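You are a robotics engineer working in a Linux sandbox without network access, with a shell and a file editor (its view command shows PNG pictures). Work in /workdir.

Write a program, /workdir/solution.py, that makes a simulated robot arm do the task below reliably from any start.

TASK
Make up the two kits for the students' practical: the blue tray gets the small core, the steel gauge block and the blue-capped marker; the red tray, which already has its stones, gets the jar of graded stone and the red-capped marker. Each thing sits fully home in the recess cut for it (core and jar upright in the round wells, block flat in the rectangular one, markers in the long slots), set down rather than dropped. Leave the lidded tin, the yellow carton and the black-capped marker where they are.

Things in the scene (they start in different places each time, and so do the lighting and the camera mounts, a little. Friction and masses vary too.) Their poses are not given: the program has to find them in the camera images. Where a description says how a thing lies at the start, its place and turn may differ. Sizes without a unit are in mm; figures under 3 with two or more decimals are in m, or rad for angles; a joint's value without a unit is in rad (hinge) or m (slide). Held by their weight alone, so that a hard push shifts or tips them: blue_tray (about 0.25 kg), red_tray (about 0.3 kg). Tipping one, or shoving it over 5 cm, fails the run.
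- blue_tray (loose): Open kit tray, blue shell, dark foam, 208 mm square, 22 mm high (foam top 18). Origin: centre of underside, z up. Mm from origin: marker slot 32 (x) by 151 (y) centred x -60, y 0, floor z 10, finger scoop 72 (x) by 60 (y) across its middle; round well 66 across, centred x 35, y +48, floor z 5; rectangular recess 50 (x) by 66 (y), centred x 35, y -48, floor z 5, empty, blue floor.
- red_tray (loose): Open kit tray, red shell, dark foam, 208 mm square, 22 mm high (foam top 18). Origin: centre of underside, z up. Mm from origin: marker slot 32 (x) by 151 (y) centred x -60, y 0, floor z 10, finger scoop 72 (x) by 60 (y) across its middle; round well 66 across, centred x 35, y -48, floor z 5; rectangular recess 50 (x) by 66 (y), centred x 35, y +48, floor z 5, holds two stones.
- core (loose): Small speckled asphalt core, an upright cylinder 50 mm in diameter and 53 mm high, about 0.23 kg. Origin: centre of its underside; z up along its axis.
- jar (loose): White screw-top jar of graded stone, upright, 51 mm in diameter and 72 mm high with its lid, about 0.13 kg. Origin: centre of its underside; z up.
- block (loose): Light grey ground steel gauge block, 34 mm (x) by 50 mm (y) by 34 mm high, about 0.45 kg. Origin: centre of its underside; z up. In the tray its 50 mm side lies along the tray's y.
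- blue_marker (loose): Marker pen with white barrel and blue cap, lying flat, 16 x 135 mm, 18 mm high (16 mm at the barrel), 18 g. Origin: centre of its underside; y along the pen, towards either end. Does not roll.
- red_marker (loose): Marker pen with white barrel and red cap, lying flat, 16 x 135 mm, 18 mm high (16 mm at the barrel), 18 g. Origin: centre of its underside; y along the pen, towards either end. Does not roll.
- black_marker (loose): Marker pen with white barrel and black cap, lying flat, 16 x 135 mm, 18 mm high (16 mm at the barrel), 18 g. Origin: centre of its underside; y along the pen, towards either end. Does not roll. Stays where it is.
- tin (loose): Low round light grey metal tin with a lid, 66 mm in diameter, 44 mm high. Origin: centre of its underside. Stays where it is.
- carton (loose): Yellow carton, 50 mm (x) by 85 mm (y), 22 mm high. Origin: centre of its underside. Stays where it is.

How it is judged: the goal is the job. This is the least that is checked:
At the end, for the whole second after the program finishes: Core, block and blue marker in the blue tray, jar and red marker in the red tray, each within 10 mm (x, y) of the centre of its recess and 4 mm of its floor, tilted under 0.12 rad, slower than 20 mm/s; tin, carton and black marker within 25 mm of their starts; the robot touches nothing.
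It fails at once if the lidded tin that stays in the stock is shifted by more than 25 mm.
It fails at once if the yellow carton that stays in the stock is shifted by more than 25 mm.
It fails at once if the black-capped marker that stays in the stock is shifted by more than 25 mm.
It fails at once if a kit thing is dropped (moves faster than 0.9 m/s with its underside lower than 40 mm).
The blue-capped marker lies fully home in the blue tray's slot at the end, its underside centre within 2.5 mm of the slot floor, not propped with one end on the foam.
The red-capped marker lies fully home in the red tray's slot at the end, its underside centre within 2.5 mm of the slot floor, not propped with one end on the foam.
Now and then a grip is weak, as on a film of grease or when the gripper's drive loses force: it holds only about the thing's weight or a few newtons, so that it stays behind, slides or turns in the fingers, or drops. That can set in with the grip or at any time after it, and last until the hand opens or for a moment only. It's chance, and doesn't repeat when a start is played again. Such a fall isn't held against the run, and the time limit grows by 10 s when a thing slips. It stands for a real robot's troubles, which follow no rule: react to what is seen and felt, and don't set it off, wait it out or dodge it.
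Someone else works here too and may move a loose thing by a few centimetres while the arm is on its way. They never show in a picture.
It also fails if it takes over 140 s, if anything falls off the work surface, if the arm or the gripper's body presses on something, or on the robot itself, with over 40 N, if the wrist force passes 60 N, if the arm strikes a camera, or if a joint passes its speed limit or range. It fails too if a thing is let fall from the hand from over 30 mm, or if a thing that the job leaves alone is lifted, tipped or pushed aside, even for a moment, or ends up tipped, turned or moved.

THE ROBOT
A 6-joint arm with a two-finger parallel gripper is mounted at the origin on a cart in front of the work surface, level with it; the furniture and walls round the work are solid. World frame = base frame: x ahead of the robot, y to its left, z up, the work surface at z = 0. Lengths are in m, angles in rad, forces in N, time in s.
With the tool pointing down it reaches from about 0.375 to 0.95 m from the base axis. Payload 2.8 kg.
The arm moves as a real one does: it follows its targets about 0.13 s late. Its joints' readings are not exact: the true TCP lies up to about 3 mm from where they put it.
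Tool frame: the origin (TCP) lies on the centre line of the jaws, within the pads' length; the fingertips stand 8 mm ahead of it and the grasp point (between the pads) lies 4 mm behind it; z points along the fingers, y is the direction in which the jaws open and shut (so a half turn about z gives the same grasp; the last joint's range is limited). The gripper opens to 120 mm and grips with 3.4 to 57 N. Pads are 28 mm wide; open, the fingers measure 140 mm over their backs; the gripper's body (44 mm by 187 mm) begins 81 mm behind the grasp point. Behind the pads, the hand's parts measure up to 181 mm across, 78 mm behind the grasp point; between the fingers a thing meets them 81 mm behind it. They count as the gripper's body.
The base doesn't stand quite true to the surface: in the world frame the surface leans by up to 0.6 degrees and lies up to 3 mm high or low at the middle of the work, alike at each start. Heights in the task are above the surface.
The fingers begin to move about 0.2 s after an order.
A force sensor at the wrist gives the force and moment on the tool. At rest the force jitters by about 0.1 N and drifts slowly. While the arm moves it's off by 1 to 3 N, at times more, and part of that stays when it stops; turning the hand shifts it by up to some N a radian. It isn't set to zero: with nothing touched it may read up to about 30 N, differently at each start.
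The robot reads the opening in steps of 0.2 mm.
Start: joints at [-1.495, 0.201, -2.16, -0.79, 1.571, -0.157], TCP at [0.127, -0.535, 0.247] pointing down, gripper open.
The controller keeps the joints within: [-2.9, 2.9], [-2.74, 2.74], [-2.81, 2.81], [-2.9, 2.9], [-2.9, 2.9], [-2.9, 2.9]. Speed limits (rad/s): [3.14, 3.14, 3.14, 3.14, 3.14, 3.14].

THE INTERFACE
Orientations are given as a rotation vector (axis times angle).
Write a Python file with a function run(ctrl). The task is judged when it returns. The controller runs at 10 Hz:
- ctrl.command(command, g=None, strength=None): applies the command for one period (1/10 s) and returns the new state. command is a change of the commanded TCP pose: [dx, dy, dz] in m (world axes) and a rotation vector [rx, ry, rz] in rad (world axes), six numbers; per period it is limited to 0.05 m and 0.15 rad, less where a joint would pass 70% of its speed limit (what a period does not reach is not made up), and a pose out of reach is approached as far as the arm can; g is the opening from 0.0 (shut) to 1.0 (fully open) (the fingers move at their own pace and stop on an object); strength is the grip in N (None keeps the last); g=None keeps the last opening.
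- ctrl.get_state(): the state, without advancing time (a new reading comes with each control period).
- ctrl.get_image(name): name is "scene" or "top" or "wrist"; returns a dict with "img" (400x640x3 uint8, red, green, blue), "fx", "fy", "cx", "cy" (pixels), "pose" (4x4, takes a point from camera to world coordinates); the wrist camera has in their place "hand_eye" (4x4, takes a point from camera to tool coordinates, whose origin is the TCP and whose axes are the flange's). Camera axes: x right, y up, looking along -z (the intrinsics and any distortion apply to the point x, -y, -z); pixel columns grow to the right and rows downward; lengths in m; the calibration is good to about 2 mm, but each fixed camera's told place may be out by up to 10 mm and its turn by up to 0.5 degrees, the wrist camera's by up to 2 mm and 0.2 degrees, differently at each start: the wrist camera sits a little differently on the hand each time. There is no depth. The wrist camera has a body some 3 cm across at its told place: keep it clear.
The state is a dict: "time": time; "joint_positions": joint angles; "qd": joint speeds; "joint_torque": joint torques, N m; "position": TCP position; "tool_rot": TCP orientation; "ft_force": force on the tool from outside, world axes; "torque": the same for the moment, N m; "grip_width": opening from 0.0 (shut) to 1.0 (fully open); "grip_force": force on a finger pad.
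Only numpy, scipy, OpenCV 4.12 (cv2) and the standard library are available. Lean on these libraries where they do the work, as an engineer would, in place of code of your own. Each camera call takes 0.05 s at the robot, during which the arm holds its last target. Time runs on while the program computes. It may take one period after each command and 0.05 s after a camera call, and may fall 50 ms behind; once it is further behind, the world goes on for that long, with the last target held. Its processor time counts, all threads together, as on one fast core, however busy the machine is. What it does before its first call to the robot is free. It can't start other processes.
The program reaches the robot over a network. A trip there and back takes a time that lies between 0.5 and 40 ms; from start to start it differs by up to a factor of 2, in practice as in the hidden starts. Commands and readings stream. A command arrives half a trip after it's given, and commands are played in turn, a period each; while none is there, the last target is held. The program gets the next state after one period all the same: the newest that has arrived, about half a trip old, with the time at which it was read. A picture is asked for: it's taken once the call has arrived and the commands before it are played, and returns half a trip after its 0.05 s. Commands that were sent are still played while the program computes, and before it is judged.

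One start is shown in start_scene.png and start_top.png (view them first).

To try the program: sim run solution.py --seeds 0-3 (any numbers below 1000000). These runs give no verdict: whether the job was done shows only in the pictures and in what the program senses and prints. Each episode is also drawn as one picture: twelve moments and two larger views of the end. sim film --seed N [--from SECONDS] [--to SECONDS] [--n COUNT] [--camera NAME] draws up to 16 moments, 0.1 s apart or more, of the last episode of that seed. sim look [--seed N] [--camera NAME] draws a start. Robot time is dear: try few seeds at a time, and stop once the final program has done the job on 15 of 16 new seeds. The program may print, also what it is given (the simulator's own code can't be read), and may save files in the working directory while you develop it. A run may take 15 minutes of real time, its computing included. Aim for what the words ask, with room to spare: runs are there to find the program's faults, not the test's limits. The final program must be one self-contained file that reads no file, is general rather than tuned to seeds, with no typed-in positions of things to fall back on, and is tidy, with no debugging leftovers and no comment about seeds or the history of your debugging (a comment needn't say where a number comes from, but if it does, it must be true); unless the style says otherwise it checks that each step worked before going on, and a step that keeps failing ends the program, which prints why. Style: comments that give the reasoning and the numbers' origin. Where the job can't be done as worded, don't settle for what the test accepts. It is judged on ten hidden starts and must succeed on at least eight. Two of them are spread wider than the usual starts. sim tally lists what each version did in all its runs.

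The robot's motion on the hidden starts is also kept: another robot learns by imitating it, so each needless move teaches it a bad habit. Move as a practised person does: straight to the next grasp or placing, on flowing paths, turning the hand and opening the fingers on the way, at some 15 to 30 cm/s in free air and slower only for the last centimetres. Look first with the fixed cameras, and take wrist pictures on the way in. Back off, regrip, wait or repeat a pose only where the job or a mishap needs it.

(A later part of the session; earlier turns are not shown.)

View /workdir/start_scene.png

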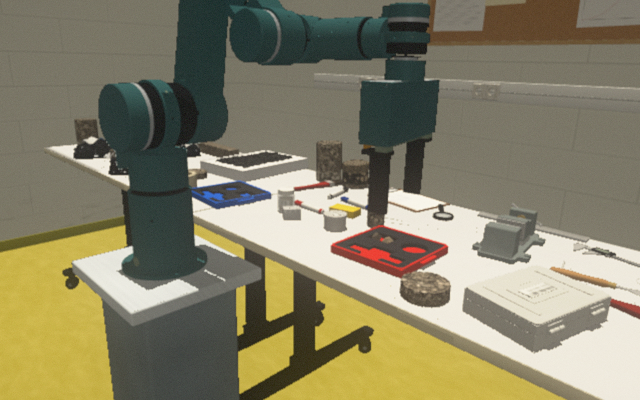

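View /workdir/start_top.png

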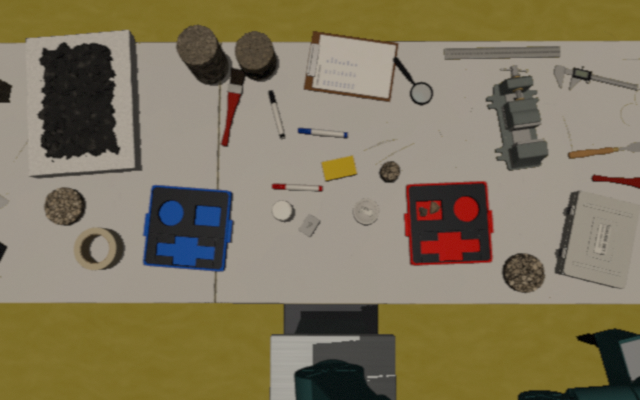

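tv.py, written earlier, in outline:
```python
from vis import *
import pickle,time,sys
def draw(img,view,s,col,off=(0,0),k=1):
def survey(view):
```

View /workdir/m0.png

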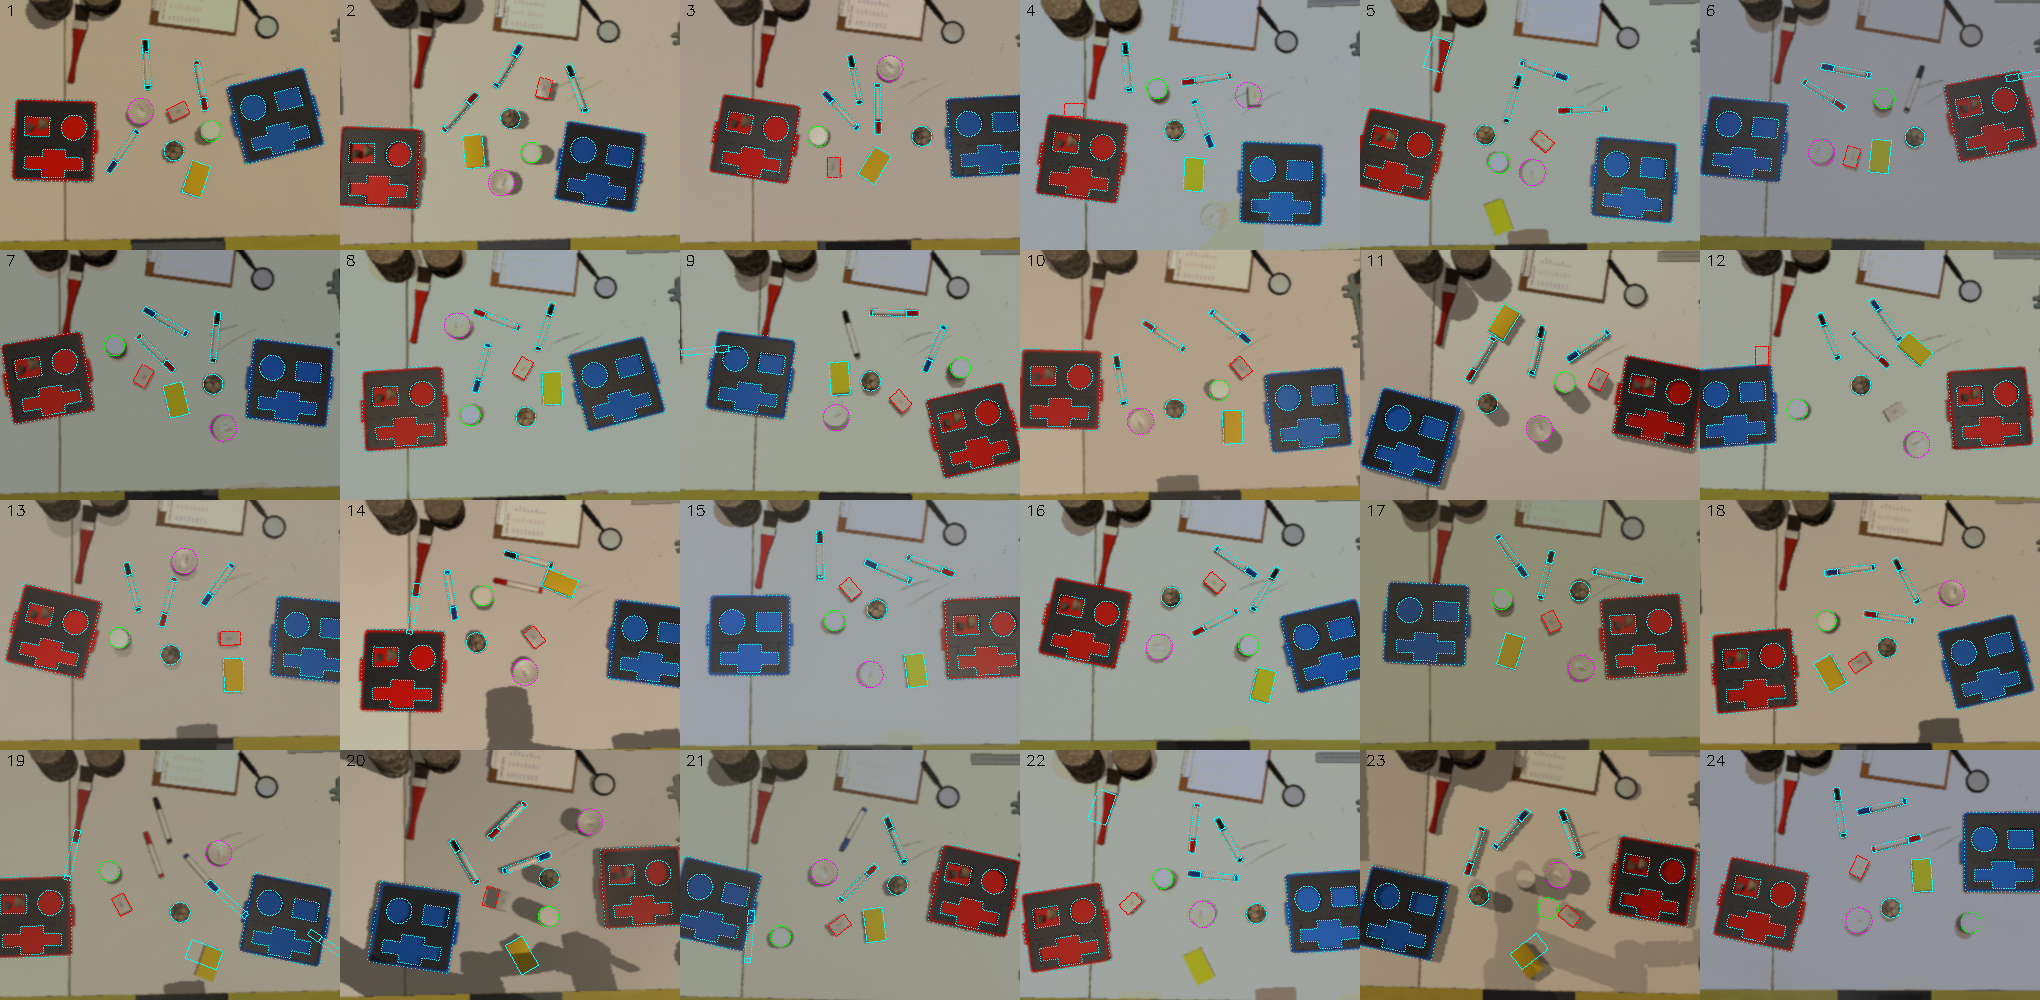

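```bash
cd /workdir; cat > t2.py <<'E'
from tv import *
rows=[]
for s in (4,12,23,20,41,44,37,29):
    im=cv2.imread(f'looks/top_{s}.png'); v=View(dict(top,img=im[...,::-1].copy()),top['pose'],0.002)
    c=Chart(v,np.array([0.5,0.03]),np.array([0.24,0.24]),0.04)
    a=np.clip(170+c.log[...,::-1]*200,0,255).astype(np.uint8)
    h=(np.arctan2(c.maps['sin'],c.maps['cos'])%(2*np.pi)/2/np.pi*180)
    b=cv2.cvtColor(np.dstack([h,h*0+200,np.hypot(c.maps['sin'],c.maps['cos'])*255]).astype(np.uint8),cv2.COLOR_HSV2BGR)
    rows.append(cv2.resize(np.hstack([a,b]),None,fx=2,fy=2,interpolation=cv2.INTER_CUBIC))
cv2.imwrite('m.png',np.vstack([np.hstack(rows[i:i+2]) for i in (0,2,4,6)]))
for s in range(1,49):
    im=cv2.imread(f'looks/top_{s}.png'); v=View(dict(top,img=im[...,::-1].copy()),top['pose'],0.002)
    L=np.log((v.img+8.)/(v.white+8))
    print(s,v.white,np.percentile(L.max(2),3).round(2),np.percentile(L[...,2]-L[...,0],99.3).round(2),np.percentile(L[...,0]-L[...,1:].max(2),99.3).round(2))
E
python3 t2.py
```

View /workdir/m.png

```text
1 [169. 153. 126.] -1.5 1.49 1.63
2 [174. 162. 141.] -1.54 1.48 1.22
3 [166. 154. 139.] -1.5 1.25 1.36
4 [154. 161. 164.] -1.35 1.2 1.37
5 [151. 158. 152.] -1.43 1.11 1.46
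6 [138. 140. 146.] -1.33 0.91 0.98
7 [138. 142. 131.] -1.52 1.43 1.39
8 [157. 165. 154.] -1.44 1.17 1.25
9 [158. 162. 150.] -1.47 1.13 1.5
10 [178. 160. 138.] -1.32 1.07 1.07
11 [171. 158. 140.] -1.45 1.67 1.47
12 [158. 162. 147.] -1.47 1.33 1.34
13 [164. 154. 138.] -1.22 1.06 1.01
14 [182. 165. 144.] -1.5 1.41 1.62
15 [156. 161. 163.] -1.11 0.93 0.9
16 [159. 166. 159.] -1.48 1.39 1.52
17 [142. 140. 116.] -1.2 0.97 1.06
18 [166. 151. 129.] -1.52 1.4 1.38
19 [156. 151. 132.] -1.24 1.24 1.07
20 [161. 148. 130.] -1.39 1.55 0.83
21 [152. 154. 140.] -1.18 0.88 1.33
22 [160. 165. 160.] -1.36 1.19 1.29
23 [160. 143. 118.] -1.44 1.57 1.44
24 [143. 146. 155.] -1.35 1.19 1.44
25 [179. 171. 149.] -1.24 0.85 0.9
26 [157. 157. 145.] -1.47 1.0 1.2
27 [148. 150. 132.] -1.52 1.4 1.62
28 [161. 160. 152.] -1.55 1.49 1.44
29 [167. 155. 132.] -1.5 1.4 1.62
30 [157. 147. 135.] -1.37 1.39 1.17
31 [156. 165. 142.] -1.49 1.17 1.28
32 [137. 142. 150.] -1.42 1.32 1.5
33 [156. 158. 164.] -1.42 1.51 1.51
34 [152. 158. 138.] -1.09 0.92 0.93
35 [152. 157. 135.] -1.1 0.94 0.92
36 [151. 158. 145.] -1.33 1.09 1.15
37 [144. 148. 140.] -1.44 1.45 1.23
38 [140. 144. 141.] -1.31 1.06 1.14
39 [164. 170. 162.] -1.43 1.36 1.39
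40 [160. 159. 142.] -1.46 1.08 1.0
41 [162. 147. 130.] -1.35 1.34 0.85
42 [146. 151. 146.] -1.19 0.89 0.97
43 [159. 166. 143.] -1.43 1.18 1.53
44 [164. 157. 135.] -1.46 1.53 1.51
45 [161. 149. 128.] -1.45 1.59 1.5
46 [148. 153. 143.] -1.44 1.39 1.23
47 [148. 148. 138.] -1.55 1.29 1.43
48 [162. 161. 132.] -1.45 1.37 1.57
```

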